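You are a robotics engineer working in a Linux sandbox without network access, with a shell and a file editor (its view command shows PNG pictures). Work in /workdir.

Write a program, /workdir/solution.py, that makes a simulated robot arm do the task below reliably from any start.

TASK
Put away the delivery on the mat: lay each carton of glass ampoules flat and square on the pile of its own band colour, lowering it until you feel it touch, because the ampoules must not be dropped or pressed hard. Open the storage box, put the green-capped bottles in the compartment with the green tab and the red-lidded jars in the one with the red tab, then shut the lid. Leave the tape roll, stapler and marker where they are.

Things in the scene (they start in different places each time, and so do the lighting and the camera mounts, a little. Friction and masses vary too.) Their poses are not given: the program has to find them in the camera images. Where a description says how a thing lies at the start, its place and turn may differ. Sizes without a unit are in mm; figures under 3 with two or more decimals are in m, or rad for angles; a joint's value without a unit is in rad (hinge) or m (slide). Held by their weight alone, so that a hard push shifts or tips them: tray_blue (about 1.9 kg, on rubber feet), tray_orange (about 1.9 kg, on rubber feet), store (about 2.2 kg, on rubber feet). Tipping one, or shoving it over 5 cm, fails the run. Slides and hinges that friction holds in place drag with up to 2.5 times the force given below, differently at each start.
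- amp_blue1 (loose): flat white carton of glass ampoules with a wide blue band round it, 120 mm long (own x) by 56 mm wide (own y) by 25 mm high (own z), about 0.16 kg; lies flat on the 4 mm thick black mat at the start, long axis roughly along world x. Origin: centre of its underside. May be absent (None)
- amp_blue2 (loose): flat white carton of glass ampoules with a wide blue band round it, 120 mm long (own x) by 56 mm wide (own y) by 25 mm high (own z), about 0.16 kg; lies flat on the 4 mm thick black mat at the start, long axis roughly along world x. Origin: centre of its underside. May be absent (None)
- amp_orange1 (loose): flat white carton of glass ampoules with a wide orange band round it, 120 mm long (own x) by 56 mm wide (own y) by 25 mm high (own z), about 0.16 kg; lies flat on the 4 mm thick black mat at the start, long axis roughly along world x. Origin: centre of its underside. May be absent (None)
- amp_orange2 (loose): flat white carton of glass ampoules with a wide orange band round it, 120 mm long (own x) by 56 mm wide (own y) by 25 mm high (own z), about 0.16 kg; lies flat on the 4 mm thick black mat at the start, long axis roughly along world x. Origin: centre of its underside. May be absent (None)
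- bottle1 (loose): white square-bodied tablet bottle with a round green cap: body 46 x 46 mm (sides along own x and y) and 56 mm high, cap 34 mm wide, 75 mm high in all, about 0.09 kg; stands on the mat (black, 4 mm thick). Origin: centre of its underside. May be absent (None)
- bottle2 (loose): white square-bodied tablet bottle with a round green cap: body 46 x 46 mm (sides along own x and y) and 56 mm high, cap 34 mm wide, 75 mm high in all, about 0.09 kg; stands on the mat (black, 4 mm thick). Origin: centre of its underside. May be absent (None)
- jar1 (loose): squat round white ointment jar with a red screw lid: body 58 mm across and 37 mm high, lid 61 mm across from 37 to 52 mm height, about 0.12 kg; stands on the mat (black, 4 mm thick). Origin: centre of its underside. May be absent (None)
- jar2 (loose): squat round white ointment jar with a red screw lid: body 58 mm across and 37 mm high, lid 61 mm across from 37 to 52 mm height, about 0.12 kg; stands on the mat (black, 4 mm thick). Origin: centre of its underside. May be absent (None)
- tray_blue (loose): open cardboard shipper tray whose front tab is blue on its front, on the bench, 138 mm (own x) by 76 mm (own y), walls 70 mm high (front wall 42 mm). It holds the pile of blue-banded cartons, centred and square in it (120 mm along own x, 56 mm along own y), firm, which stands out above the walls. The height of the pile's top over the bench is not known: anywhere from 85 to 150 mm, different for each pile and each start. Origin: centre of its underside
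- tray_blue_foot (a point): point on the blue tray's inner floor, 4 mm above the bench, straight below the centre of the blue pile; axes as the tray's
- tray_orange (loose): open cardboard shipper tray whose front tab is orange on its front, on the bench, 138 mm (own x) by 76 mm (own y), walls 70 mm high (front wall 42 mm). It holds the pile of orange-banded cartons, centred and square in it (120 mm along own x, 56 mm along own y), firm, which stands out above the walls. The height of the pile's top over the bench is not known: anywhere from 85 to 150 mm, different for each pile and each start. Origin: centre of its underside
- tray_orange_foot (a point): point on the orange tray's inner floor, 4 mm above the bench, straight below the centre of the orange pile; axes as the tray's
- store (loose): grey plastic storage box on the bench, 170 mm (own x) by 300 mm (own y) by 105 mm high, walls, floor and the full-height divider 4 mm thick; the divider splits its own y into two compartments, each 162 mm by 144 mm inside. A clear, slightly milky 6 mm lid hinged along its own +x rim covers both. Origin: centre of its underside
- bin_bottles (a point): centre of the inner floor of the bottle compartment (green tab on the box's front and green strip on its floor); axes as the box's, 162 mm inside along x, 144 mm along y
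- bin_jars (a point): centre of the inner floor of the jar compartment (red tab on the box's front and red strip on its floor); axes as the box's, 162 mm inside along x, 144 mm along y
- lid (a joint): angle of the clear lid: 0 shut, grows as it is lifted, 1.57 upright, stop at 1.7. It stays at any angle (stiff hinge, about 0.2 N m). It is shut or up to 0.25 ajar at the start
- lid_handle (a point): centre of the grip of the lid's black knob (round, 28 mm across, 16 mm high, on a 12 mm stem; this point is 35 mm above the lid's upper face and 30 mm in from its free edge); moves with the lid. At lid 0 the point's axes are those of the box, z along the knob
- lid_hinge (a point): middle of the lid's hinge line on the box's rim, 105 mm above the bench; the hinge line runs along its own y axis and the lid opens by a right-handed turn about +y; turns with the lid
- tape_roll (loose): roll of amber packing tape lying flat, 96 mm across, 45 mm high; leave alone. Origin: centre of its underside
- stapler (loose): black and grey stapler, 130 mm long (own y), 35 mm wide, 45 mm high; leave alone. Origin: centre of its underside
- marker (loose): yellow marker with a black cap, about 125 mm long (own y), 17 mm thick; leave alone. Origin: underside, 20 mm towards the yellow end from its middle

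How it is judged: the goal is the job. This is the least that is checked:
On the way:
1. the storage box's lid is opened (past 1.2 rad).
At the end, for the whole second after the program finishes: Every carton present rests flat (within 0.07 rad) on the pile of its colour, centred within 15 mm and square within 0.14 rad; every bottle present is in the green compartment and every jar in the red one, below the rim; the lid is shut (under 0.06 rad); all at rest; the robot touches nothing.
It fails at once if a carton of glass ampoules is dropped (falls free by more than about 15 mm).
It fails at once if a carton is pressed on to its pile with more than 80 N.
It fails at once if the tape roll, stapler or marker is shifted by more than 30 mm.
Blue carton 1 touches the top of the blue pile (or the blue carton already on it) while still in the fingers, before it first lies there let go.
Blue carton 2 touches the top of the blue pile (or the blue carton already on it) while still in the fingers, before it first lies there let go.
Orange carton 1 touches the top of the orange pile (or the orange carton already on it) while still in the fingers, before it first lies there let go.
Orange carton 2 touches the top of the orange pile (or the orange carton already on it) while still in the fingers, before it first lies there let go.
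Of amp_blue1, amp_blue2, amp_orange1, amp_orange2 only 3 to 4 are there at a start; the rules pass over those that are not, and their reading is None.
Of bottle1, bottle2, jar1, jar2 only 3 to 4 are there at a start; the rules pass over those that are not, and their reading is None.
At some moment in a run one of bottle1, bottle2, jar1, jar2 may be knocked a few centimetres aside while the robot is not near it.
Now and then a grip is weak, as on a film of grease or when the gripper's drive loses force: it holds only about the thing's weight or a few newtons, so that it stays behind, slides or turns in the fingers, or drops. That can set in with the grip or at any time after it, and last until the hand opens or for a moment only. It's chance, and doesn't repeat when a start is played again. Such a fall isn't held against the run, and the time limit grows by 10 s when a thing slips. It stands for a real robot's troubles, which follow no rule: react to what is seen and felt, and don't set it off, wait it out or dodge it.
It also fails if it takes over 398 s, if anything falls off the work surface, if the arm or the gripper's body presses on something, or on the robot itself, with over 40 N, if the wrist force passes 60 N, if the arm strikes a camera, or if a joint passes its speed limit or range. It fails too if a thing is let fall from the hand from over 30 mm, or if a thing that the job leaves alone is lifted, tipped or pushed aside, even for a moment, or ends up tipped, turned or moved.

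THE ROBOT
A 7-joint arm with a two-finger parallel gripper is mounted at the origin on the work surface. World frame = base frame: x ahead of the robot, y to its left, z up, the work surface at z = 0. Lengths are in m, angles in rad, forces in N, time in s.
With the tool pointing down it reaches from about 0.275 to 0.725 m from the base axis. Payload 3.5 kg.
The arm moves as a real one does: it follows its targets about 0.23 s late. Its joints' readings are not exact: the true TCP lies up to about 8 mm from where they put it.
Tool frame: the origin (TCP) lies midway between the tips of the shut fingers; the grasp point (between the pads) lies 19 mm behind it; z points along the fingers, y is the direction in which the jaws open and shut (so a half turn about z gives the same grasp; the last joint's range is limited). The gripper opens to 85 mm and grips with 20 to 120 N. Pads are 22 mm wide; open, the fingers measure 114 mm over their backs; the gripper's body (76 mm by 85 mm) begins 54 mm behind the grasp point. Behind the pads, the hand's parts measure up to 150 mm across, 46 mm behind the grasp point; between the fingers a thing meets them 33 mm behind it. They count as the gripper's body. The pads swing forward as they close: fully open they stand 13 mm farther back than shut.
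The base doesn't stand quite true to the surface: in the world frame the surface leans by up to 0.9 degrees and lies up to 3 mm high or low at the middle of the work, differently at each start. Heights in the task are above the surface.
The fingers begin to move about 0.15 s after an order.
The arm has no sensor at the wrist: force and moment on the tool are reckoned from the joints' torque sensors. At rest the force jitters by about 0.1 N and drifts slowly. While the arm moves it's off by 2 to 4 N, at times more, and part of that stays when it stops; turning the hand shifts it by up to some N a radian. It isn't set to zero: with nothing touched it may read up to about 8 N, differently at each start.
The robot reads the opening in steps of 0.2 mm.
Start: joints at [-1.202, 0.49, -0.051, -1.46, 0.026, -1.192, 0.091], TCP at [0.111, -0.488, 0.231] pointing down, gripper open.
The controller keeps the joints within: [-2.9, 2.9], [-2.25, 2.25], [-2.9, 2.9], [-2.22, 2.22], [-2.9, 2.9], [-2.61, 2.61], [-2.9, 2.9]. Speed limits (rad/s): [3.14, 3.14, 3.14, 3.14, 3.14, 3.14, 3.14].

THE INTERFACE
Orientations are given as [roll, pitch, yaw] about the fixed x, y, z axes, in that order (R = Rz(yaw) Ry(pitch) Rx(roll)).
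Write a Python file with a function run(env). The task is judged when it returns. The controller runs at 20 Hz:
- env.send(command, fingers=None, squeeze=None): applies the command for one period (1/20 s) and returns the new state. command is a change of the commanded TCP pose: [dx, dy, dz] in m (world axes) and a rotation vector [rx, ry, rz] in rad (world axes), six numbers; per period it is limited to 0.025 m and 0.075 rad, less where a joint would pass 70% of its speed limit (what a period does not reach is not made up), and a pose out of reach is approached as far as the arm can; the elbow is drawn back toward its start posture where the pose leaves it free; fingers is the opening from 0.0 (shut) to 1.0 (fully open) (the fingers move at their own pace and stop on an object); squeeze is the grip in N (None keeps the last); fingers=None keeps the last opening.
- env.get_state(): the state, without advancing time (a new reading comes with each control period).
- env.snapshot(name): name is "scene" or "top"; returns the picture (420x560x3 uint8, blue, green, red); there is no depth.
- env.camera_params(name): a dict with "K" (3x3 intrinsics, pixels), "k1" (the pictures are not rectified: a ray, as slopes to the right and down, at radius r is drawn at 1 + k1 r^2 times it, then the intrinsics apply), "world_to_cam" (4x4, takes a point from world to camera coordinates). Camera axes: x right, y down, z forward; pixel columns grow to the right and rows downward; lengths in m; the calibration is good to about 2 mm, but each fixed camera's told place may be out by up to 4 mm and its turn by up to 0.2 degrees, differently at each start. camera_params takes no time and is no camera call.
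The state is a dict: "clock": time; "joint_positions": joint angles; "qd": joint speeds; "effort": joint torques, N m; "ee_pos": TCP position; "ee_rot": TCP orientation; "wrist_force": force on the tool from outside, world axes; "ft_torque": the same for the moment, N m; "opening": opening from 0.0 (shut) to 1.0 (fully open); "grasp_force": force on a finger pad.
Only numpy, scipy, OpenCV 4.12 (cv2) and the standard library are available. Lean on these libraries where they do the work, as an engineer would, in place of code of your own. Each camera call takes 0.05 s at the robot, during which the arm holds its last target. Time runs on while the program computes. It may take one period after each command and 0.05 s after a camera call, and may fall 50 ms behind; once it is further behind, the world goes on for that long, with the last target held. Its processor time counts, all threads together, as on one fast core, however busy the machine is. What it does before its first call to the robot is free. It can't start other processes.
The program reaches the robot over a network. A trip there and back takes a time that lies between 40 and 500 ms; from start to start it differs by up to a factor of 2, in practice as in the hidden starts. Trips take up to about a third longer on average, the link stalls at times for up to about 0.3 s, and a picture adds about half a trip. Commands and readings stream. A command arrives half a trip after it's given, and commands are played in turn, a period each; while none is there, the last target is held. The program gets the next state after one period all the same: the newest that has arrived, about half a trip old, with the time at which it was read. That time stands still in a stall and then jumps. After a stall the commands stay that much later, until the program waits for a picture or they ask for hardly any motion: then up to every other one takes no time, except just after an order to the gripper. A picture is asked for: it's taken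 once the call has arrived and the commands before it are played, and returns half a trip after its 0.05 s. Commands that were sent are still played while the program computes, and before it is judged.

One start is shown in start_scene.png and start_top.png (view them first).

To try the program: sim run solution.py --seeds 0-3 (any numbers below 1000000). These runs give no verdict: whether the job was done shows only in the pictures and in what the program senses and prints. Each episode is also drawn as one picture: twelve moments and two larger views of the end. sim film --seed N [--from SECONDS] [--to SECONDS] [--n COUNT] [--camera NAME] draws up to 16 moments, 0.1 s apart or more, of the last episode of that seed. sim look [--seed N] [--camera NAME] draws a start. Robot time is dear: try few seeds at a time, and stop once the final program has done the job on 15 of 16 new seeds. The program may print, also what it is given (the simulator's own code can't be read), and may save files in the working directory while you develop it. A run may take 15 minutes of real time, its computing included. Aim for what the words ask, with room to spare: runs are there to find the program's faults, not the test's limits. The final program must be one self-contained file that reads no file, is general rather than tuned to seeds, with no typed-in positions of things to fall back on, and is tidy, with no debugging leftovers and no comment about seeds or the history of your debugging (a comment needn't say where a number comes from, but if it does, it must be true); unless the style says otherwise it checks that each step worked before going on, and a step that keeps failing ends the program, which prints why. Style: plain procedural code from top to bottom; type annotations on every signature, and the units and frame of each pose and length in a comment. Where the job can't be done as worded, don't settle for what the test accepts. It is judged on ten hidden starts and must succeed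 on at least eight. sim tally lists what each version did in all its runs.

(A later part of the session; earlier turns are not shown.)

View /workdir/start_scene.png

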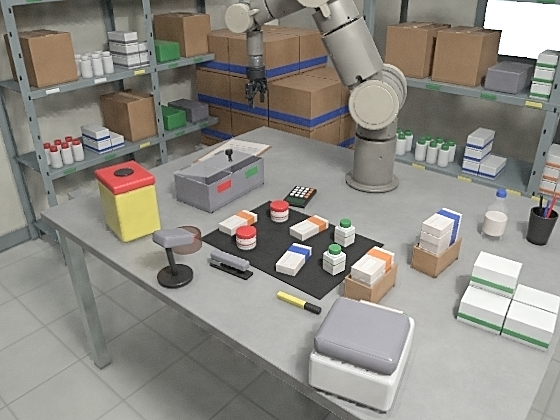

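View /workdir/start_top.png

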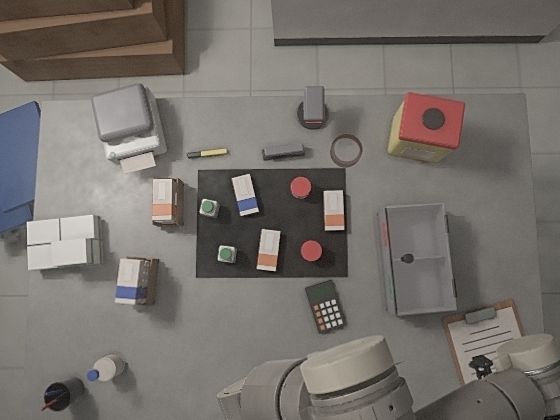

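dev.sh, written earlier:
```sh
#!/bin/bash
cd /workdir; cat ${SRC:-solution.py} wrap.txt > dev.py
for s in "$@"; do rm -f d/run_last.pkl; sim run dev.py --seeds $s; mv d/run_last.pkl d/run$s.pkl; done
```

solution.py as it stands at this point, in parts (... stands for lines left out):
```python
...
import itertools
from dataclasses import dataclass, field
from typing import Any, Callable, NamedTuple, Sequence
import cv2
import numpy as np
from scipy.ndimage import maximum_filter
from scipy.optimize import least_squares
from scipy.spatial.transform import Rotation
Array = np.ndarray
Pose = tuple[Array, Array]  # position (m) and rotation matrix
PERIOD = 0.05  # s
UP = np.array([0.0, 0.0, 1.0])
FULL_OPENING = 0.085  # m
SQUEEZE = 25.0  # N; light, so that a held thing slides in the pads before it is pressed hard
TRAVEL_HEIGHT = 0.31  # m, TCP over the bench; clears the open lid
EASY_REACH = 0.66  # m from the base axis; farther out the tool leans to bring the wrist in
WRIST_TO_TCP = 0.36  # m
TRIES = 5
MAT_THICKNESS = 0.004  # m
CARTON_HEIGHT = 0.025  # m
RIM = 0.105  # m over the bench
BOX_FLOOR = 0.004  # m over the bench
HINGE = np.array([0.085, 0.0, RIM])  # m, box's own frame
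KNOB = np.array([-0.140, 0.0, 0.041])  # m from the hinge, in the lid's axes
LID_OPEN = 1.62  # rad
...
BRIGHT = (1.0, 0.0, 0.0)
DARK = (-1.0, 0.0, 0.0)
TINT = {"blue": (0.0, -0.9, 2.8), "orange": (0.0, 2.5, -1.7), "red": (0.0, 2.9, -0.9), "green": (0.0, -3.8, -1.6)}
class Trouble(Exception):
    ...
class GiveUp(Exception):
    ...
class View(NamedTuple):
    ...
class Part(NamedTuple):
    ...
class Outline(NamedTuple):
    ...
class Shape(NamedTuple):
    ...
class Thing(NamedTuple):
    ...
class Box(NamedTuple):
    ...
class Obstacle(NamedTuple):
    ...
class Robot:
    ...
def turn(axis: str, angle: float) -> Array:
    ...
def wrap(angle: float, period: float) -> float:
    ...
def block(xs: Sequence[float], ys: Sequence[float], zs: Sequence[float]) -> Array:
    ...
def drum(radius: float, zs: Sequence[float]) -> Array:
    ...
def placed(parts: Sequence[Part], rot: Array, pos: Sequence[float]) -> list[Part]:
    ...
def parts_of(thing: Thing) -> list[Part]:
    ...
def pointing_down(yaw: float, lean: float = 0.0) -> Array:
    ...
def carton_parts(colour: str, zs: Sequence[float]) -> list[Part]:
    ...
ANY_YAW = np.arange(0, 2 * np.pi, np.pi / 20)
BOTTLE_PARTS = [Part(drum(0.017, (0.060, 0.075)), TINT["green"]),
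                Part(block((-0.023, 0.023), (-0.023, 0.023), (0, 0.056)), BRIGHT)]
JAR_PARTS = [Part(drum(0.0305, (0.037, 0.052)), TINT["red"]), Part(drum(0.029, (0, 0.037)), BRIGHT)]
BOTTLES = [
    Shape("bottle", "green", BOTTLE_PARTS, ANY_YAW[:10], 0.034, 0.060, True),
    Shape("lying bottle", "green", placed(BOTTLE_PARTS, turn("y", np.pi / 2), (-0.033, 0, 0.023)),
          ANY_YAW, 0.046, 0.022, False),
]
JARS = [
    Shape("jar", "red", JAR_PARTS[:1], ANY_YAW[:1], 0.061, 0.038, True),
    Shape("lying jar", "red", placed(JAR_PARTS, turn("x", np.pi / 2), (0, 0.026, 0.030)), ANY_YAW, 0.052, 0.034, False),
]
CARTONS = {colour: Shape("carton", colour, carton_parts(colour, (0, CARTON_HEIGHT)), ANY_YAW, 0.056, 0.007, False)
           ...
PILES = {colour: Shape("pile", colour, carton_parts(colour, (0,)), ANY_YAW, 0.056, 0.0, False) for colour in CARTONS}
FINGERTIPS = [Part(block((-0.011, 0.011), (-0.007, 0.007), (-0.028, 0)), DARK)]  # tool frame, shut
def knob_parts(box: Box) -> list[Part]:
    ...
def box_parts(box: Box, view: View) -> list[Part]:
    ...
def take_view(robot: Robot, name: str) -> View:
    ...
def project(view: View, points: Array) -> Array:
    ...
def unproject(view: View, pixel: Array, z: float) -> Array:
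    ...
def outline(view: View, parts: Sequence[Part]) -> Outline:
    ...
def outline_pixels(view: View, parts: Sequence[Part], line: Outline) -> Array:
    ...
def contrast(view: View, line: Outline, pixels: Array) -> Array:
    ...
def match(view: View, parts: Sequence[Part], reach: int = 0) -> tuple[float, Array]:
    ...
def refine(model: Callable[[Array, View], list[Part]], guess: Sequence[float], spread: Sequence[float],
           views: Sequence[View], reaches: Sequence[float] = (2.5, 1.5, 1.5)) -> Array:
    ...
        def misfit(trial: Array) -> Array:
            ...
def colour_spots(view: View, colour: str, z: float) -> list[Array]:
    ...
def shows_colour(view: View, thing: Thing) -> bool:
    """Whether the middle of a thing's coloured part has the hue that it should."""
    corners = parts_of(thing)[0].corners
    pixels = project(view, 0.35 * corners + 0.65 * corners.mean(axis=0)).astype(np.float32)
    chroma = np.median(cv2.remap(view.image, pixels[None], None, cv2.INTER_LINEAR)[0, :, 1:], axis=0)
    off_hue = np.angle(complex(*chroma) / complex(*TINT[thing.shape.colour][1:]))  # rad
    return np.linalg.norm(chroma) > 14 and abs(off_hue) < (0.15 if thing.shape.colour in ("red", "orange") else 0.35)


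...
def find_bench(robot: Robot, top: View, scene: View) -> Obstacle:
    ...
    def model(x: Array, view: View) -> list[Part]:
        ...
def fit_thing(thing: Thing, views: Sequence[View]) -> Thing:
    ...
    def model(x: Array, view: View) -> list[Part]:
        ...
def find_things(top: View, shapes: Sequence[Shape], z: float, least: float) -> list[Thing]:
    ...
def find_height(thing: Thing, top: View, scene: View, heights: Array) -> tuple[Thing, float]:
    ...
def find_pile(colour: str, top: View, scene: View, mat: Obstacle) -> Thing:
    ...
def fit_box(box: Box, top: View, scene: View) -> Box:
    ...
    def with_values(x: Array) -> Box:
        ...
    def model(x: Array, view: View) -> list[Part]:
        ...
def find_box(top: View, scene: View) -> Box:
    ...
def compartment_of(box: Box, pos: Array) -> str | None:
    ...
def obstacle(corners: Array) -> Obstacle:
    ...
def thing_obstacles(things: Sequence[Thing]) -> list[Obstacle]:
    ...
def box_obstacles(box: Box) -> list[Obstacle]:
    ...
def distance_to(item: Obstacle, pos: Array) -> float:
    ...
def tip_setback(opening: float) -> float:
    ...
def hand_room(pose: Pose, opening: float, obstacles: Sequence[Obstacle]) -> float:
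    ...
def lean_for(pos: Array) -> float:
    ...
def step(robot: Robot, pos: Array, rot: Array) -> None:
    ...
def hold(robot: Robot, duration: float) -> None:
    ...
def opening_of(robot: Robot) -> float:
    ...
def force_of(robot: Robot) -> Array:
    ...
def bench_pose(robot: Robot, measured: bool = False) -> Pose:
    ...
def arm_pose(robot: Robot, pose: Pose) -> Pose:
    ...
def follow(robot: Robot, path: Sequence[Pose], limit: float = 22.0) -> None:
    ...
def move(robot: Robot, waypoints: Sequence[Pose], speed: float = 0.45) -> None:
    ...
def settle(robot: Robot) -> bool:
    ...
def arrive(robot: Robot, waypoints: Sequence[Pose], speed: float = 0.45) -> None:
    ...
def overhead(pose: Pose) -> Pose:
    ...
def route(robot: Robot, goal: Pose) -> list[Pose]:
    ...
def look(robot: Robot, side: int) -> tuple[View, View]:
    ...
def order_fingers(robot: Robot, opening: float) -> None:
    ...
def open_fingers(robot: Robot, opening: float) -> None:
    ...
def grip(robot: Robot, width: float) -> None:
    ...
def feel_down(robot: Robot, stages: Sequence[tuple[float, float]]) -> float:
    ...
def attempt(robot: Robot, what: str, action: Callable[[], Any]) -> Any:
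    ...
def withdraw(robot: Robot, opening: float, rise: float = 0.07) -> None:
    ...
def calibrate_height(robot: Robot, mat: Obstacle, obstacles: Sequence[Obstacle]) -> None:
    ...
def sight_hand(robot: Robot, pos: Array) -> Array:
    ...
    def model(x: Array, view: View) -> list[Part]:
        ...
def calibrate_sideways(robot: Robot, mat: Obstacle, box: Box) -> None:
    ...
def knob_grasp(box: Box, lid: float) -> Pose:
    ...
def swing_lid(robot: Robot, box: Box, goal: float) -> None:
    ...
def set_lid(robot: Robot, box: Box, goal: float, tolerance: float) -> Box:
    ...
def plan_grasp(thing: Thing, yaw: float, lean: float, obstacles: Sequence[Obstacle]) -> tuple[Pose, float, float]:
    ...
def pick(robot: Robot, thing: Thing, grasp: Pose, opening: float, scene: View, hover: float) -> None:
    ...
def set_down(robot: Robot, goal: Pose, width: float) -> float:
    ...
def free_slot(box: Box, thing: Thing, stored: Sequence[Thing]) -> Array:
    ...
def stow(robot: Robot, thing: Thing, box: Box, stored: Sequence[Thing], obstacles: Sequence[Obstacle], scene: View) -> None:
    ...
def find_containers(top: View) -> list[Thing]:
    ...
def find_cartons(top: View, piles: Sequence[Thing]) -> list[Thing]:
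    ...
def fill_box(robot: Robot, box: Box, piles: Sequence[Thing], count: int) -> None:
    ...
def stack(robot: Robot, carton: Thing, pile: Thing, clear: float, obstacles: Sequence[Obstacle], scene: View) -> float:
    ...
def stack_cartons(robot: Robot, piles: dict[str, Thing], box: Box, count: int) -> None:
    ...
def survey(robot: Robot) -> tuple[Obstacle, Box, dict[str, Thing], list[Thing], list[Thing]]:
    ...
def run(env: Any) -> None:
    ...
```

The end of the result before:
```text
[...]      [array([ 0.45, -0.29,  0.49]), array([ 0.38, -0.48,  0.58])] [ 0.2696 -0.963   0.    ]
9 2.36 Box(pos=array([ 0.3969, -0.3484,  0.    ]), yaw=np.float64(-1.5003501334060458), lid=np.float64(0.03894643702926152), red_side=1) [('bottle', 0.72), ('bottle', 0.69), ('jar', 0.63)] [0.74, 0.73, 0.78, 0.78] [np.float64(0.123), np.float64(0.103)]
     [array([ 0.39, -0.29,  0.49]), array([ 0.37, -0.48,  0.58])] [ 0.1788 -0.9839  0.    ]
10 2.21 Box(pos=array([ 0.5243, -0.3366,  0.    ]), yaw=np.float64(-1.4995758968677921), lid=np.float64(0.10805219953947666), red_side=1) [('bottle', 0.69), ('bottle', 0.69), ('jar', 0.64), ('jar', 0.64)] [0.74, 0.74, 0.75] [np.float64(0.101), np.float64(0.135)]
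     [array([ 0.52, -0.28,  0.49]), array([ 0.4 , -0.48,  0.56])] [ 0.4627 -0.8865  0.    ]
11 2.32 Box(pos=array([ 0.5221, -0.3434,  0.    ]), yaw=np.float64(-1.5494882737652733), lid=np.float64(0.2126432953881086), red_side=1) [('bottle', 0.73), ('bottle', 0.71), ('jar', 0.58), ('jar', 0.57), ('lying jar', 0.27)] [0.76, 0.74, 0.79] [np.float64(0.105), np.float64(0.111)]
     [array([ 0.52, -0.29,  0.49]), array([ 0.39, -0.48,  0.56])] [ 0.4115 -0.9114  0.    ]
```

```bash
cd /workdir; sed -i 's/np.linalg.norm(chroma) > 14/np.linalg.norm(chroma) > 11/' solution.py; time ./dev.sh 0
```

```text
seed 0: ran (208.49 s, 6.28 s of it while the program computed)
  peaks (forces smoothed over 0.04 s; joint_speed as a share of its limit): {'wrist_N': 33.48, 'joint_speed': 0.67}
  printed:
    mat felt 5.1 mm above where it was seen
    fingertips seen [1.2 7.7] mm from their told place (match 0.56)
    fingertips seen [6.9 2.7] mm from their told place (match 0.55)
    46 s: the lid stands at 1.592 rad
    66 s: bottle set down, 2.0 mm above the expected height
    88 s: bottle set down, 3.3 mm above the expected height
    113 s: jar set down, 3.7 mm above the expected height
    137 s: the lid stands at -0.006 rad
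       pile blue [ 0.1 -0.1 -0.5] -0.001 0.57 0.6
       pile orange [-0.   0.  -0.8] -0.0 0.7 0.57
    159 s: blue carton laid down, 0.1 mm above the expected height
       pile blue [-0.1  0.4 -1.1] -0.003 0.58 0.59
       pile orange [ 0.  -0.  -0.9] 0.005 0.7 0.56
    181 s: orange carton laid down, -1.6 mm above the expected height
       pile blue [-0.   0.4 -1.3] -0.003 0.59 0.57
       pile orange [ 0.7 -0.7 -0.8] 0.004 0.68 0.62
    203 s: blue carton laid down, -1.8 mm above the expected height
       pile blue [ 0.   0.3 -1.3] 0.005 0.6 0.59
       pile orange [ 0.6 -0.6 -1.2] 0.005 0.69 0.5
    205 s: everything is put away
seed 0 drawn, picture: /workdir/pics/film_15_0.png
1 run

real	4m34.056s
user	0m0.040s
sys	0m0.028s
```

View /workdir/pics/film_15_0.png

```bash
cd /workdir; cat > an.py <<'E'
import pickle,sys,numpy as np,itertools
np.set_printoptions(suppress=True,linewidth=200,precision=1)
log,pics,cp=pickle.load(open('d/run%s.pkl'%sys.argv[1],'rb'))
def tag(l):
    w=[n for n in l['who'] if n not in('step','hold','<lambda>','attempt','run','_run')]; return '/'.join(w[:3])
if len(sys.argv)>2:
    for l in log:
        if float(sys.argv[2])<=l['clock']<=float(sys.argv[3]): print('%.2f'%l['clock'],tag(l),l['ee_pos']*1e3,'%.2f %.2f'%(l['ee_pos'][2]*1e3,l['cmd'][2]*1e3+225),l['wrist_force'],'%.1f %.1f'%(l['opening']*85,l['grasp_force']))
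else:
    for k,g in itertools.groupby(log,tag):
        g=list(g);F=np.array([l['wrist_force'] for l in g])
        print('%.1f %.1f'%(g[0]['clock'],len(g)*.05),k,g[-1]['ee_pos']*1e3,'dF',(F-F[0]).min(0),(F-F[0]).max(0),'%.1f %.1f'%(g[-1]['opening']*85,g[-1]['grasp_force']))
E
python3 an.py 0
```

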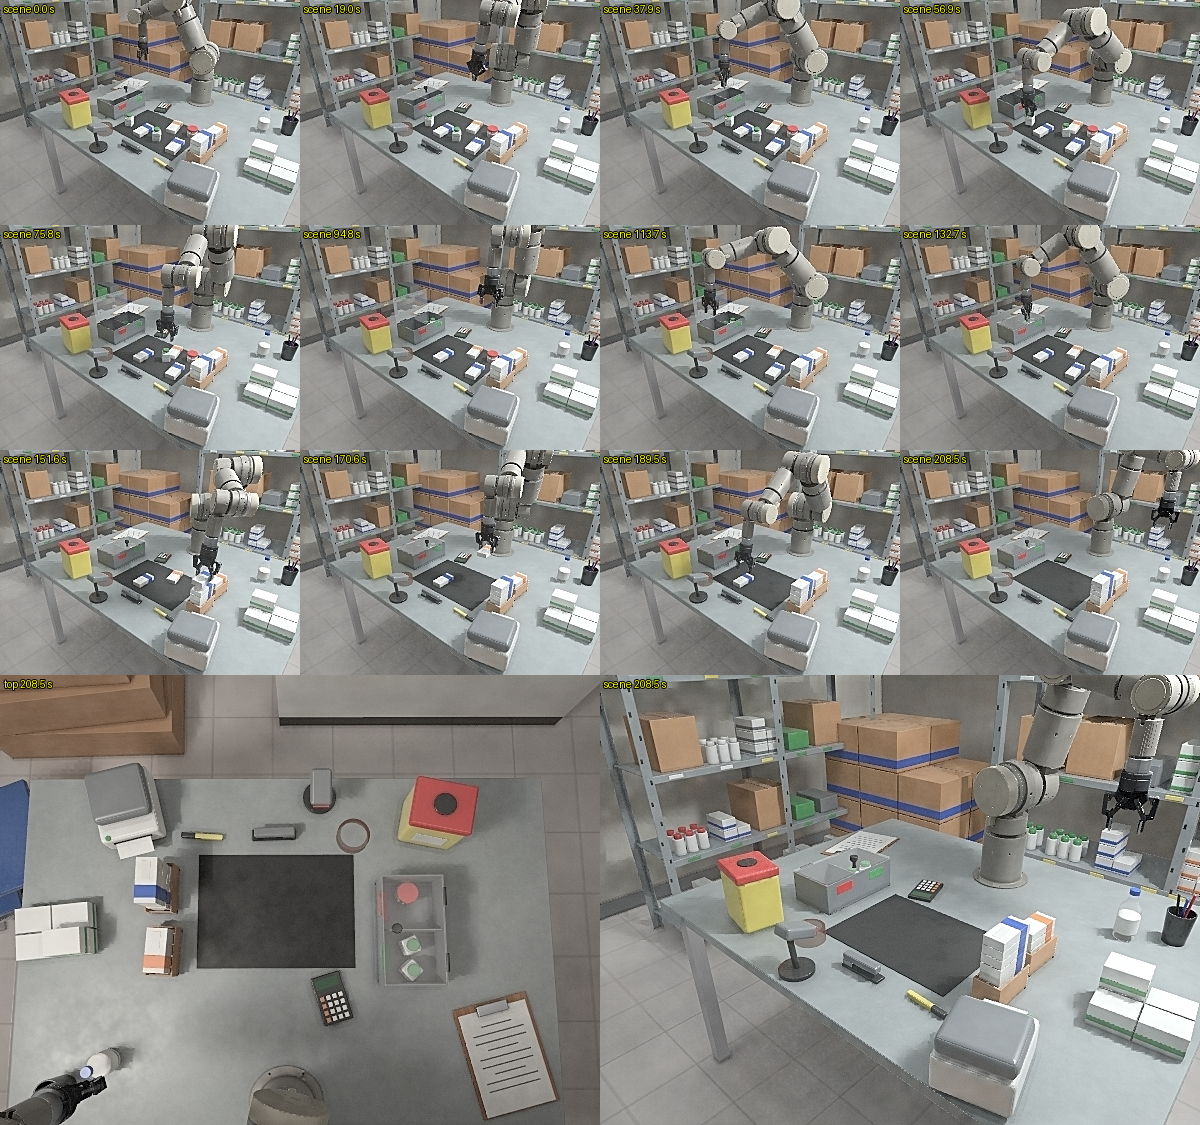

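```text
2.5 0.1 order_fingers/calibrate_height [ 110.8 -483.5  225.3] dF [0. 0. 0.] [0. 0. 0.] 84.9 0.0
2.6 3.5 follow/move/arrive [508.3  26.  188.5] dF [-7.1 -3.  -3.4] [2.3 2.6 2.1] 0.0 0.0
6.1 3.0 settle/arrive/calibrate_height [507.   26.1 110. ] dF [-1.5 -3.  -1.9] [1.6 0.6 1. ] 0.0 0.0
9.1 0.2 follow/move/arrive [507.   26.1 110. ] dF [-0.  0.  0.] [0.1 0.1 0.2] 0.0 0.0
9.3 0.5 settle/arrive/calibrate_height [506.8  29.8 104.2] dF [-1.4 -3.4 -0.1] [0.7 0.1 0.9] 0.0 0.0
9.8 0.9 follow/move/arrive [507.3  30.8  65.1] dF [-0.8 -0.3 -0.9] [1.5 4.2 2.6] 0.0 0.0
10.7 0.6 settle/arrive/calibrate_height [507.1  31.3  20. ] dF [-1.2 -0.8 -3.9] [2.  1.7 0. ] 0.0 0.0
11.3 5.2 feel_down/calibrate_height [507.1  31.4   9. ] dF [-2.5 -0.9 -0.1] [ 3.6  2.6 17. ] -0.0 6.0
16.6 0.7 follow/move/calibrate_height [506.4  31.4  35.5] dF [ -0.1  -2.1 -14.8] [4.7 0.7 0. ] 0.0 0.0
17.2 2.7 follow/move/arrive [336.6 189.7 262.5] dF [-2.2 -2.3 -2.3] [2.9 2.6 2.6] 0.0 0.0
19.9 1.3 settle/arrive/sight_hand [333.5 189.5 176.9] dF [-1.9 -1.8 -3. ] [1.8 1.7 0. ] 0.0 0.0
21.7 0.1 sight_hand/<genexpr>/calibrate_sideways [333.6 189.7 176.9] dF [0. 0. 0.] [0. 0. 0.] 0.0 0.0
21.7 2.9 follow/move/arrive [ 418.5 -294.2  308.8] dF [-1.5 -2.7 -4.3] [2.3 2.6 2.6] 0.0 0.0
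24.6 3.0 settle/arrive/sight_hand [ 420.3 -315.9  239.9] dF [-2.6 -0.7 -1.4] [1.4 2.1 2.2] 0.0 0.0
27.6 0.3 follow/move/arrive [ 420.3 -315.9  239.9] dF [-0.1 -0.1 -0.1] [0. 0. 0.] 0.0 0.0
27.9 1.5 settle/arrive/sight_hand [ 422.8 -331.9  239.1] dF [-1.1 -0.1 -2.5] [2.  3.1 0.2] 0.0 0.0
30.0 0.1 sight_hand/<genexpr>/calibrate_sideways [ 423.  -332.1  239.9] dF [0. 0. 0.] [0. 0. 0.] 0.0 0.0
30.1 0.1 order_fingers/swing_lid/set_lid [ 423.  -332.1  239.9] dF [0. 0. 0.] [0. 0. 0.] 0.0 0.0
30.1 3.0 follow/move/arrive [ 474.5 -311.   298.9] dF [-1.7 -2.3 -1. ] [5.1 3.2 2.7] 60.0 0.0
33.1 0.9 settle/arrive/swing_lid [ 474.  -310.3  206.4] dF [-1.  -1.5 -3.8] [1.3 1.5 0.4] 60.0 0.0
33.9 0.8 follow/move/arrive [ 474.7 -310.1  195.8] dF [-1.  -0.4 -1.9] [2.  2.6 1.5] 60.0 0.0
34.7 0.7 settle/arrive/swing_lid [ 476.7 -308.6  156.6] dF [-1.8 -0.9 -2.8] [0.7 1.4 0.9] 60.0 0.0
35.3 0.1 order_fingers/grip/swing_lid [ 476.8 -308.7  156.5] dF [0. 0. 0.] [0. 0. 0.] 60.0 0.0
35.4 0.8 grip/swing_lid/set_lid [ 476.9 -308.   155.4] dF [-1.1 -0.3 -0. ] [0.4 1.1 4.2] 26.6 24.7
36.2 5.0 follow/swing_lid/set_lid [ 481.8 -480.8  226.6] dF [ -0.3   0.  -10.9] [10.3 10.1  3.3] 26.6 25.6
41.1 0.7 swing_lid/set_lid [ 481.8 -485.7  225. ] dF [-0.7 -0.9 -1. ] [1.3 1.2 0.7] 26.6 25.6
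41.8 0.1 order_fingers/open_fingers/swing_lid [ 481.8 -485.8  225. ] dF [0. 0. 0.] [0. 0. 0.] 26.6 25.5
41.9 0.6 open_fingers/swing_lid/set_lid [ 480.5 -486.5  224.9] dF [-5.4 -6.6 -3.2] [1.5 0.  2.1] 59.7 0.0
42.5 0.5 follow/move/swing_lid [ 480.7 -485.7  226.9] dF [-0.8 -0.2 -2.3] [0.7 1.  0.5] 60.0 0.0
43.0 2.4 follow/move/look [ 173.9 -445.6  309. ] dF [-6.1 -2.9 -1.4] [1.5 1.4 2.9] 60.0 0.0
45.4 0.2 look/set_lid [ 145.  -445.2  309.1] dF [-0.2 -0.3 -0.7] [0.7 0.5 0.5] 60.0 0.0
46.5 0.4 follow/move/look [ 121.2 -445.8  307.8] dF [ 0.  -0.1 -0.1] [0.8 0.2 0.3] 60.0 0.0
46.9 0.2 look/fill_box [ 121.2 -445.8  307.8] dF [-0.4  0.  -0.3] [0.  0.4 0.2] 60.0 0.0
48.6 0.1 order_fingers/pick/stow [ 121.3 -445.8  307.8] dF [0. 0. 0.] [0. 0. 0.] 60.0 0.0
48.6 2.8 follow/move/arrive [ 603.  -150.5  248.9] dF [-2.7 -2.3 -3.2] [1.1 1.1 1.7] 58.0 0.0
51.3 2.1 settle/arrive/pick [ 608.1 -148.8  142.8] dF [-3.2 -0.9 -3.4] [0.3 2.3 0.3] 58.0 0.0
53.9 1.2 follow/move/arrive [ 608.1 -147.9   87. ] dF [-2.2 -0.3 -0.1] [1.4 3.6 3.7] 58.0 0.0
55.1 0.5 settle/arrive/pick [ 608.2 -147.8   66.9] dF [ 0.  -0.6 -2.6] [2.4 1.6 0.2] 58.0 0.0
55.6 0.1 order_fingers/grip/pick [ 608.2 -147.8   66.7] dF [0. 0. 0.] [0. 0. 0.] 58.0 0.0
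55.7 0.7 grip/pick/stow [ 608.2 -148.2   66.2] dF [-1.3 -1.3 -2.1] [0.2 1.1 0.3] 32.9 25.9
56.4 1.8 follow/move/stow [ 492.3 -289.7  187.8] dF [-1.6 -0.8 -3.6] [4.  5.  2.1] 32.9 25.7
58.1 0.2 follow/move/arrive [ 467.5 -318.9  187.4] dF [ 0. -2.  0.] [3.6 1.6 2.1] 32.9 25.7
58.3 0.7 settle/arrive/stow [ 436.5 -354.9  186.3] dF [ 0.   0.  -2.9] [3.  4.7 0.2] 32.9 25.7
59.0 1.1 follow/move/arrive [ 435.7 -354.8  123.1] dF [-1.8 -3.8 -0.8] [1.5 0.  3.9] 32.9 25.7
60.0 0.6 settle/arrive/set_down [ 436.2 -354.4   83.9] dF [-1.8 -1.4 -1.6] [1.1 1.3 1.7] 32.9 25.7
60.6 4.4 feel_down/set_down/stow [ 436.2 -354.5   64.6] dF [-3.  -1.2 -1.3] [ 1.7  4.  16.2] 32.9 25.7
65.0 0.1 order_fingers/open_fingers/withdraw [ 436.2 -354.5   64.6] dF [0. 0. 0.] [0. 0. 0.] 32.9 25.7
65.0 0.5 open_fingers/withdraw/set_down [ 435.8 -353.8   63.6] dF [ -0.3  -0.6 -13.4] [0.8 0.2 0. ] 45.3 0.0
65.5 0.6 follow/move/withdraw [ 434.3 -352.8   64.4] dF [-0.6 -2.4 -2.9] [1.8 0.5 0. ] 46.1 0.0
66.1 2.2 follow/move/look [ 222.3 -419.1  310.1] dF [-1.4 -1.1 -1.3] [5.3 3.4 3.7] 46.1 0.0
68.3 0.2 look/fill_box [ 172.2 -432.4  309.7] dF [-1.7 -1.7 -0.1] [0.  0.9 1.4] 46.1 0.0
70.0 0.1 order_fingers/pick/stow [ 121.2 -445.8  307.9] dF [0. 0. 0.] [0. 0. 0.] 46.1 0.0
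70.1 3.2 follow/move/arrive [553.7  91.5 227.3] dF [-3.1 -3.8 -0.3] [0.9 1.2 4.5] 58.0 0.0
73.3 1.5 settle/arrive/pick [552.7  92.5 146. ] dF [-3.1  0.  -2.9] [1.1 3.3 1.1] 58.0 0.0
75.3 1.2 follow/move/arrive [552.6  93.3  90.3] dF [-0.5 -2.1 -1.2] [1.5 1.8 1.4] 58.0 0.0
76.5 0.5 settle/arrive/pick [552.7  93.5  70.1] dF [-1.1 -0.8 -1.5] [1.  1.5 0.2] 58.0 0.0
77.0 0.1 order_fingers/grip/pick [552.4  93.4  69.7] dF [0. 0. 0.] [0. 0. 0.] 58.0 0.0
77.1 0.8 grip/pick/stow [553.1  93.2  69.4] dF [ 0.  -1.6 -0.6] [1.7 0.8 2. ] 32.6 26.2
77.8 2.8 follow/move/stow [ 407.2 -258.9  188.2] dF [-1.3 -1.3 -5.5] [4.1 3.4 0.6] 32.6 25.9
80.6 0.2 follow/move/arrive [ 390.9 -295.4  187.7] dF [-1.6 -0.8  0. ] [0.  0.  1.2] 32.6 25.9
80.7 0.7 settle/arrive/stow [ 366.1 -355.8  185.8] dF [-0.6 -1.8 -2.3] [2.1 1.9 1.4] 32.6 25.9
81.4 1.1 follow/move/arrive [ 365.6 -357.2  156.9] dF [-1.7 -3.4 -1.6] [1.7 0.1 2. ] 32.6 25.9
82.5 0.8 settle/arrive/set_down [ 366.1 -355.7   83.8] dF [-2.2 -0.9 -4.3] [0.3 1.7 0. ] 32.6 25.9
83.3 3.9 feel_down/set_down/stow [ 366.3 -355.8   65.7] dF [-2.9 -2.  -2.2] [ 0.3  2.  13.2] 32.6 26.8
87.2 0.1 order_fingers/open_fingers/withdraw [ 366.3 -355.8   65.7] dF [0. 0. 0.] [0. 0. 0.] 32.6 26.8
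87.3 0.5 open_fingers/withdraw/set_down [ 365.9 -355.1   64.7] dF [ -0.1  -2.  -14.6] [1. 0. 0.] 45.1 0.0
87.7 0.6 follow/move/withdraw [ 364.4 -352.9   76.5] dF [-1.3 -1.2 -2.1] [0.4 1.7 0.6] 46.1 0.0
88.3 2.1 follow/move/look [ 182.7 -424.9  309.3] dF [-0.5 -2.8 -2.5] [4.  1.2 2.7] 46.1 0.0
90.4 0.2 look/fill_box [ 137.8 -439.1  309.7] dF [-2.3  0.  -3.2] [1.8 2.7 0. ] 46.1 0.0
92.0 0.1 order_fingers/pick/stow [ 121.3 -445.8  307.6] dF [0. 0. 0.] [0. 0. 0.] 46.1 0.0
92.1 3.1 follow/move/arrive [454.2 202.8 281.1] dF [-2.1 -3.4 -1.1] [2.  0.7 3. ] 84.9 0.0
95.2 3.0 settle/arrive/pick [454.2 206.9 147.4] dF [-3.8 -1.1 -0.7] [1.1 2.4 2.7] 84.9 0.0
98.2 0.2 follow/move/arrive [454.1 206.9 147.4] dF [0. 0. 0.] [0.  0.  0.1] 84.9 0.0
98.4 0.5 settle/arrive/pick [454.1 206.9 147.5] dF [ 0.   0.  -0.1] [0.2 0.3 0. ] 84.9 0.0
99.4 1.7 follow/move/arrive [454.3 208.1  64. ] dF [-1.  -1.9 -1.5] [3.  2.5 2.8] 84.9 0.0
101.1 0.5 settle/arrive/pick [454.2 208.2  45.1] dF [-2.1  0.  -1.1] [0.8 2.4 2.8] 84.9 0.0
101.5 0.1 order_fingers/grip/pick [454.2 208.1  44.8] dF [0. 0. 0.] [0. 0. 0.] 84.9 0.0
101.6 0.7 grip/pick/stow [455.  208.1  44.5] dF [-6.1 -3.3 -1.9] [0.6 0.6 6.5] 59.5 27.9
102.3 3.2 follow/move/stow [ 571.9 -310.   158.7] dF [-0.7 -0.3 -7.5] [2.9 4.4 0.8] 59.5 27.2
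105.4 0.2 follow/move/arrive [ 577.  -334.5  158. ] dF [ 0.  -0.7 -0.1] [2.  0.1 0.3] 59.5 27.2
105.6 0.5 settle/arrive/stow [ 583.5 -351.9  159.6] dF [-0.7 -0.7 -1.8] [0.9 1.2 0.1] 59.5 27.2
106.1 1.1 follow/move/arrive [ 583.6 -352.4   96. ] dF [-0.9 -3.5 -0.7] [1.8 0.  3.1] 59.5 27.2
107.2 0.7 settle/arrive/set_down [ 583.8 -351.8   57.5] dF [-1.5  0.  -0.2] [2.3 3.5 3.6] 59.5 27.2
107.9 3.8 feel_down/set_down/stow [ 584.5 -351.4   40.2] dF [-1.5 -1.6 -3. ] [ 1.4  4.  11. ] 59.5 28.3
111.7 0.1 order_fingers/open_fingers/withdraw [ 584.5 -351.4   40.2] dF [0. 0. 0.] [0. 0. 0.] 59.5 28.3
111.7 0.5 open_fingers/withdraw/set_down [ 583.6 -350.9   38.7] dF [ -0.5  -2.4 -11. ] [4.5 0.6 0.4] 72.4 0.0
112.2 0.6 follow/move/withdraw [ 581.8 -350.    48.6] dF [-2.8 -2.2 -4.2] [0.8 0.6 0.3] 72.9 0.0
112.8 2.6 follow/move/look [ 186.5 -428.7  312.3] dF [-0.4  0.  -0.7] [4.3 4.4 4.5] 72.9 0.0
115.3 0.2 look/fill_box [ 140.  -442.1  312.9] dF [-0.1 -0.2 -3.3] [0.2 2.3 0. ] 72.9 0.0
116.5 0.1 order_fingers/swing_lid/set_lid [ 121.3 -445.8  307.8] dF [0. 0. 0.] [0. 0. 0.] 72.9 0.0
116.5 2.4 follow/move/arrive [ 429.1 -451.9  301.8] dF [-2.  -0.3 -1.5] [4.7 4.8 3. ] 60.0 0.0
118.9 2.9 settle/arrive/swing_lid [ 464.9 -484.   274.4] dF [-0.1 -1.  -1.2] [2.  3.1 1.8] 60.0 0.0
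121.8 0.8 follow/move/arrive [ 470.  -484.6  257.1] dF [-1.1 -0.1 -1.7] [0.7 3.2 1.7] 60.0 0.0
122.6 0.6 settle/arrive/swing_lid [ 480.1 -483.2  228. ] dF [-0.3  0.  -3. ] [1.9 1.9 0.4] 60.0 0.0
123.1 0.1 order_fingers/grip/swing_lid [ 480.4 -483.1  227.8] dF [0. 0. 0.] [0. 0. 0.] 60.0 0.0
123.2 0.8 grip/swing_lid/set_lid [ 481.3 -483.1  226.5] dF [-0.7 -1.6 -2. ] [4.7 1.  0. ] 26.6 24.7
123.9 5.2 follow/swing_lid/set_lid [ 474.1 -301.5  144.4] dF [-14.1  -5.   -4.5] [ 4.1  5.9 15.7] 26.6 26.1
129.1 0.7 swing_lid/set_lid [ 473.8 -299.4  138.9] dF [-0.7 -1.4 -0.8] [2.1 3.  2.5] 26.6 26.1
129.8 3.5 feel_down/swing_lid/set_lid [ 474.6 -297.9  128.2] dF [-6.7 -0.4 -0.1] [ 1.6 11.9 21.2] 26.6 27.9
133.3 0.1 order_fingers/open_fingers/swing_lid [ 474.6 -297.9  128.2] dF [0. 0. 0.] [0. 0. 0.] 26.6 27.8
133.3 0.6 open_fingers/swing_lid/set_lid [ 474.9 -300.9  128. ] dF [  0.  -17.5 -23.7] [6.1 0.  0. ] 59.7 0.0
133.9 0.5 follow/move/swing_lid [ 474.5 -302.   128.7] dF [-0.2  0.  -1.3] [0.5 1.1 0. ] 60.0 0.0
134.4 2.1 follow/move/look [ 199.1 -418.3  311.7] dF [-4.1 -1.9 -1. ] [2.2 3.7 2.8] 60.0 0.0
136.5 0.2 look/set_lid [ 148.9 -436.8  311.5] dF [-0.6  0.  -0.6] [0.3 3.2 1.3] 60.0 0.0
137.6 0.4 follow/move/look [ 121.2 -445.8  307.8] dF [-0.1 -0.3 -0.1] [0.1 0.2 0.3] 60.0 0.0
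138.0 0.2 look/stack_cartons [ 120.6 -446.   307.8] dF [-0.5 -0.3 -0.5] [0.1 1.1 0. ] 60.0 0.0
139.4 0.1 order_fingers/pick/stack [ 121.3 -445.9  307.8] dF [0. 0. 0.] [0. 0. 0.] 60.0 0.0
139.4 3.7 follow/move/arrive [605.8 201.2 173.3] dF [-3.4 -3.6 -3.3] [0.4 0.7 1. ] 79.9 0.0
143.1 3.0 settle/arrive/pick [618.9 205.1  81.8] dF [-2.2 -3.4 -1.6] [0.8 2.  3. ] 79.9 0.0
146.1 0.2 follow/move/arrive [618.9 205.1  81.8] dF [-0.  -0.  -0.1] [0.  0.  0.1] 79.9 0.0
146.3 0.1 settle/arrive/pick [618.9 205.1  81.8] dF [-0.  0. -0.] [0.  0.1 0. ] 79.9 0.0
146.8 1.1 follow/move/arrive [619.  205.8  38.2] dF [-0.9 -2.3 -1. ] [2.1 1.  1.8] 79.9 0.0
147.8 0.5 settle/arrive/pick [618.6 205.8  15.4] dF [-0.8 -0.1 -2.2] [1.7 1.3 1.2] 79.9 0.0
148.3 0.1 order_fingers/grip/pick [618.5 205.7  15. ] dF [0. 0. 0.] [0. 0. 0.] 79.9 0.0
148.3 0.7 grip/pick/stack [619.9 205.5  15.2] dF [-0.5 -2.1 -1.9] [1.1 2.1 4.6] 55.2 27.7
149.1 1.5 follow/move/arrive [615.8 268.6 183.6] dF [ -1.4  -0.9 -12. ] [3.7 3.1 0.3] 55.2 27.1
150.5 0.8 settle/arrive/stack [610.3 347.2 183.1] dF [-1.7 -1.1 -2.7] [1.1 2.  0.5] 55.2 27.1
152.2 0.2 follow/move/arrive [610.  348.1 182.4] dF [-0.1  0.  -0.1] [0.2 0.7 0.2] 55.2 27.1
152.4 0.5 settle/arrive/set_down [609.6 348.5 175.7] dF [-1.7 -0.6 -0.3] [0.2 0.4 1.8] 55.2 27.1
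152.9 5.2 feel_down/set_down/stack [610.4 348.6 154.7] dF [-8.3 -1.2 -2.2] [ 3.   3.3 13.6] 55.2 28.5
158.1 0.1 order_fingers/open_fingers/withdraw [610.4 348.5 154.7] dF [0. 0. 0.] [0. 0. 0.] 55.2 28.6
158.1 0.5 open_fingers/withdraw/set_down [610.  348.5 153.2] dF [  0.   0. -14.] [7.4 2.6 0. ] 66.7 0.0
158.5 0.6 follow/move/withdraw [608.3 347.3 163.5] dF [-2.1  0.  -3.4] [0.2 3.7 2.9] 67.9 0.0
159.2 2.2 follow/move/look [196.8 407.4 323.7] dF [-3.  -1.1 -2.3] [1.  2.6 1.3] 67.9 0.0
161.4 0.2 look/stack_cartons [151.8 420.3 323.7] dF [ 0.  -1.8 -0.9] [2.2 0.  0.6] 67.9 0.0
162.8 0.1 order_fingers/pick/stack [130.9 425.6 319.9] dF [0. 0. 0.] [0. 0. 0.] 67.9 0.0
162.9 2.6 follow/move/arrive [460.8  88.2 171.1] dF [-3.6 -0.  -1.6] [0.9 6.1 3. ] 79.9 0.0
165.4 0.8 settle/arrive/pick [459.4  89.2  80.7] dF [-1.5 -1.4 -0.4] [1.4 2.6 1.6] 79.9 0.0
166.7 1.1 follow/move/arrive [459.1  89.4  33.4] dF [-2.7 -2.1 -2. ] [0.6 1.8 1.7] 79.9 0.0
167.8 0.5 settle/arrive/pick [459.3  89.8  13.7] dF [-2.9 -1.7 -1.3] [0.6 0.  0.5] 79.9 0.0
168.2 0.1 order_fingers/grip/pick [459.3  89.9  13.5] dF [0. 0. 0.] [0. 0. 0.] 79.9 0.0
168.3 0.7 grip/pick/stack [459.7  89.3  13.1] dF [-1.3 -5.4 -0.6] [ 2.1  0.4 12. ] 55.2 27.9
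169.0 1.9 follow/move/arrive [447.7 187.  205.2] dF [ -2.3  -0.9 -14.9] [2.8 3.3 4.1] 55.2 26.9
170.8 1.0 settle/arrive/stack [430.  337.3 207.1] dF [ 0.  -1.5  0. ] [4.5 2.4 2. ] 55.2 26.9
172.7 0.8 follow/move/arrive [431.3 337.9 175.2] dF [-1.1 -0.8 -0.2] [2.  1.3 2.9] 55.2 26.9
173.5 0.7 settle/arrive/set_down [430.1 339.8 132.7] dF [-1.2 -1.4 -0.8] [1.5 2.1 1.1] 55.2 26.9
174.2 5.6 feel_down/set_down/stack [430.6 339.3 110.2] dF [-6.4 -2.  -1.5] [ 1.1  1.4 17.8] 55.2 28.7
179.8 0.1 order_fingers/open_fingers/withdraw [430.7 339.3 110.2] dF [0. 0. 0.] [0. 0. 0.] 55.2 28.7
179.8 0.5 open_fingers/withdraw/set_down [430.5 339.1 109.3] dF [ -0.4  -0.2 -16.7] [5.8 3.  0.5] 67.6 0.0
180.3 0.6 follow/move/withdraw [428.8 337.5 120. ] dF [-2.3 -3.2 -3.3] [0.9 0.7 0.5] 67.9 0.0
180.9 2.0 follow/move/look [202.3 406.1 322.1] dF [-3.7 -2.6 -1.9] [1.3 2.  3.3] 67.9 0.0
182.8 0.2 look/stack_cartons [155.  419.3 322.2] dF [-2.9 -1.3  0. ] [0.  0.6 1.1] 67.9 0.0
184.2 0.1 order_fingers/pick/stack [131.  425.6 319.9] dF [0. 0. 0.] [0. 0. 0.] 67.9 0.0
184.2 3.2 follow/move/arrive [617.1 -30.3 222.8] dF [-2.1 -0.9 -3. ] [3.5 3.9 4.2] 80.1 0.0
187.5 1.0 settle/arrive/pick [614.5 -27.3  79.5] dF [-3.1 -2.1 -3.5] [1.6 1.5 0. ] 80.1 0.0
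189.0 1.1 follow/move/arrive [614.  -26.8  34.9] dF [-1.2 -1.1 -0.4] [1.2 2.1 2.2] 80.1 0.0
190.1 0.5 settle/arrive/pick [614.4 -26.6  12.4] dF [-1.3 -1.  -0.9] [1.2 1.5 0.8] 80.1 0.0
190.6 0.1 order_fingers/grip/pick [614.4 -26.5  12.2] dF [0. 0. 0.] [0. 0. 0.] 80.1 0.0
190.7 0.8 grip/pick/stack [614.5 -27.4  11.6] dF [-1.8 -2.2 -0.8] [ 0.5  0.2 11.6] 55.2 28.3
191.4 2.4 follow/move/arrive [610.5 283.5 207. ] dF [ -2.3  -2.6 -18.1] [4.4 1.8 6.1] 55.2 26.9
193.8 0.9 settle/arrive/stack [610.  347.4 207.8] dF [ 0.  -0.9 -1.9] [1.8 2.3 1.7] 55.2 26.9
195.6 0.2 follow/move/arrive [610.  347.7 207.7] dF [ 0.  -0.1 -0.2] [0.6 0.  0.1] 55.2 26.9
195.8 0.6 settle/arrive/set_down [609.6 348.5 200.7] dF [-0.4 -2.8 -1.4] [0.8 0.  1.6] 55.2 26.9
196.3 5.7 feel_down/set_down/stack [610.3 348.2 177.8] dF [-6.5 -1.5 -1.7] [ 1.6  1.2 14.2] 55.2 28.4
202.0 0.1 order_fingers/open_fingers/withdraw [610.3 348.3 177.8] dF [0. 0. 0.] [0. 0. 0.] 55.2 28.4
202.1 0.5 open_fingers/withdraw/set_down [610.  348.1 176.3] dF [  0.    0.  -14.1] [8.4 2.5 0.2] 67.2 0.0
202.5 0.6 follow/move/withdraw [608.3 347.1 183.3] dF [-1.7 -1.7 -3.1] [1.1 0.8 2. ] 67.9 0.0
203.1 2.1 follow/move/look [217.4 400.5 323.7] dF [-2.7 -3.4 -2. ] [2.3 1.2 1.9] 67.9 0.0
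205.3 0.2 look/stack_cartons [188.3 408.4 320.7] dF [ 0.  -2.4 -2. ] [1.3 0.  0.3] 67.9 0.0
```

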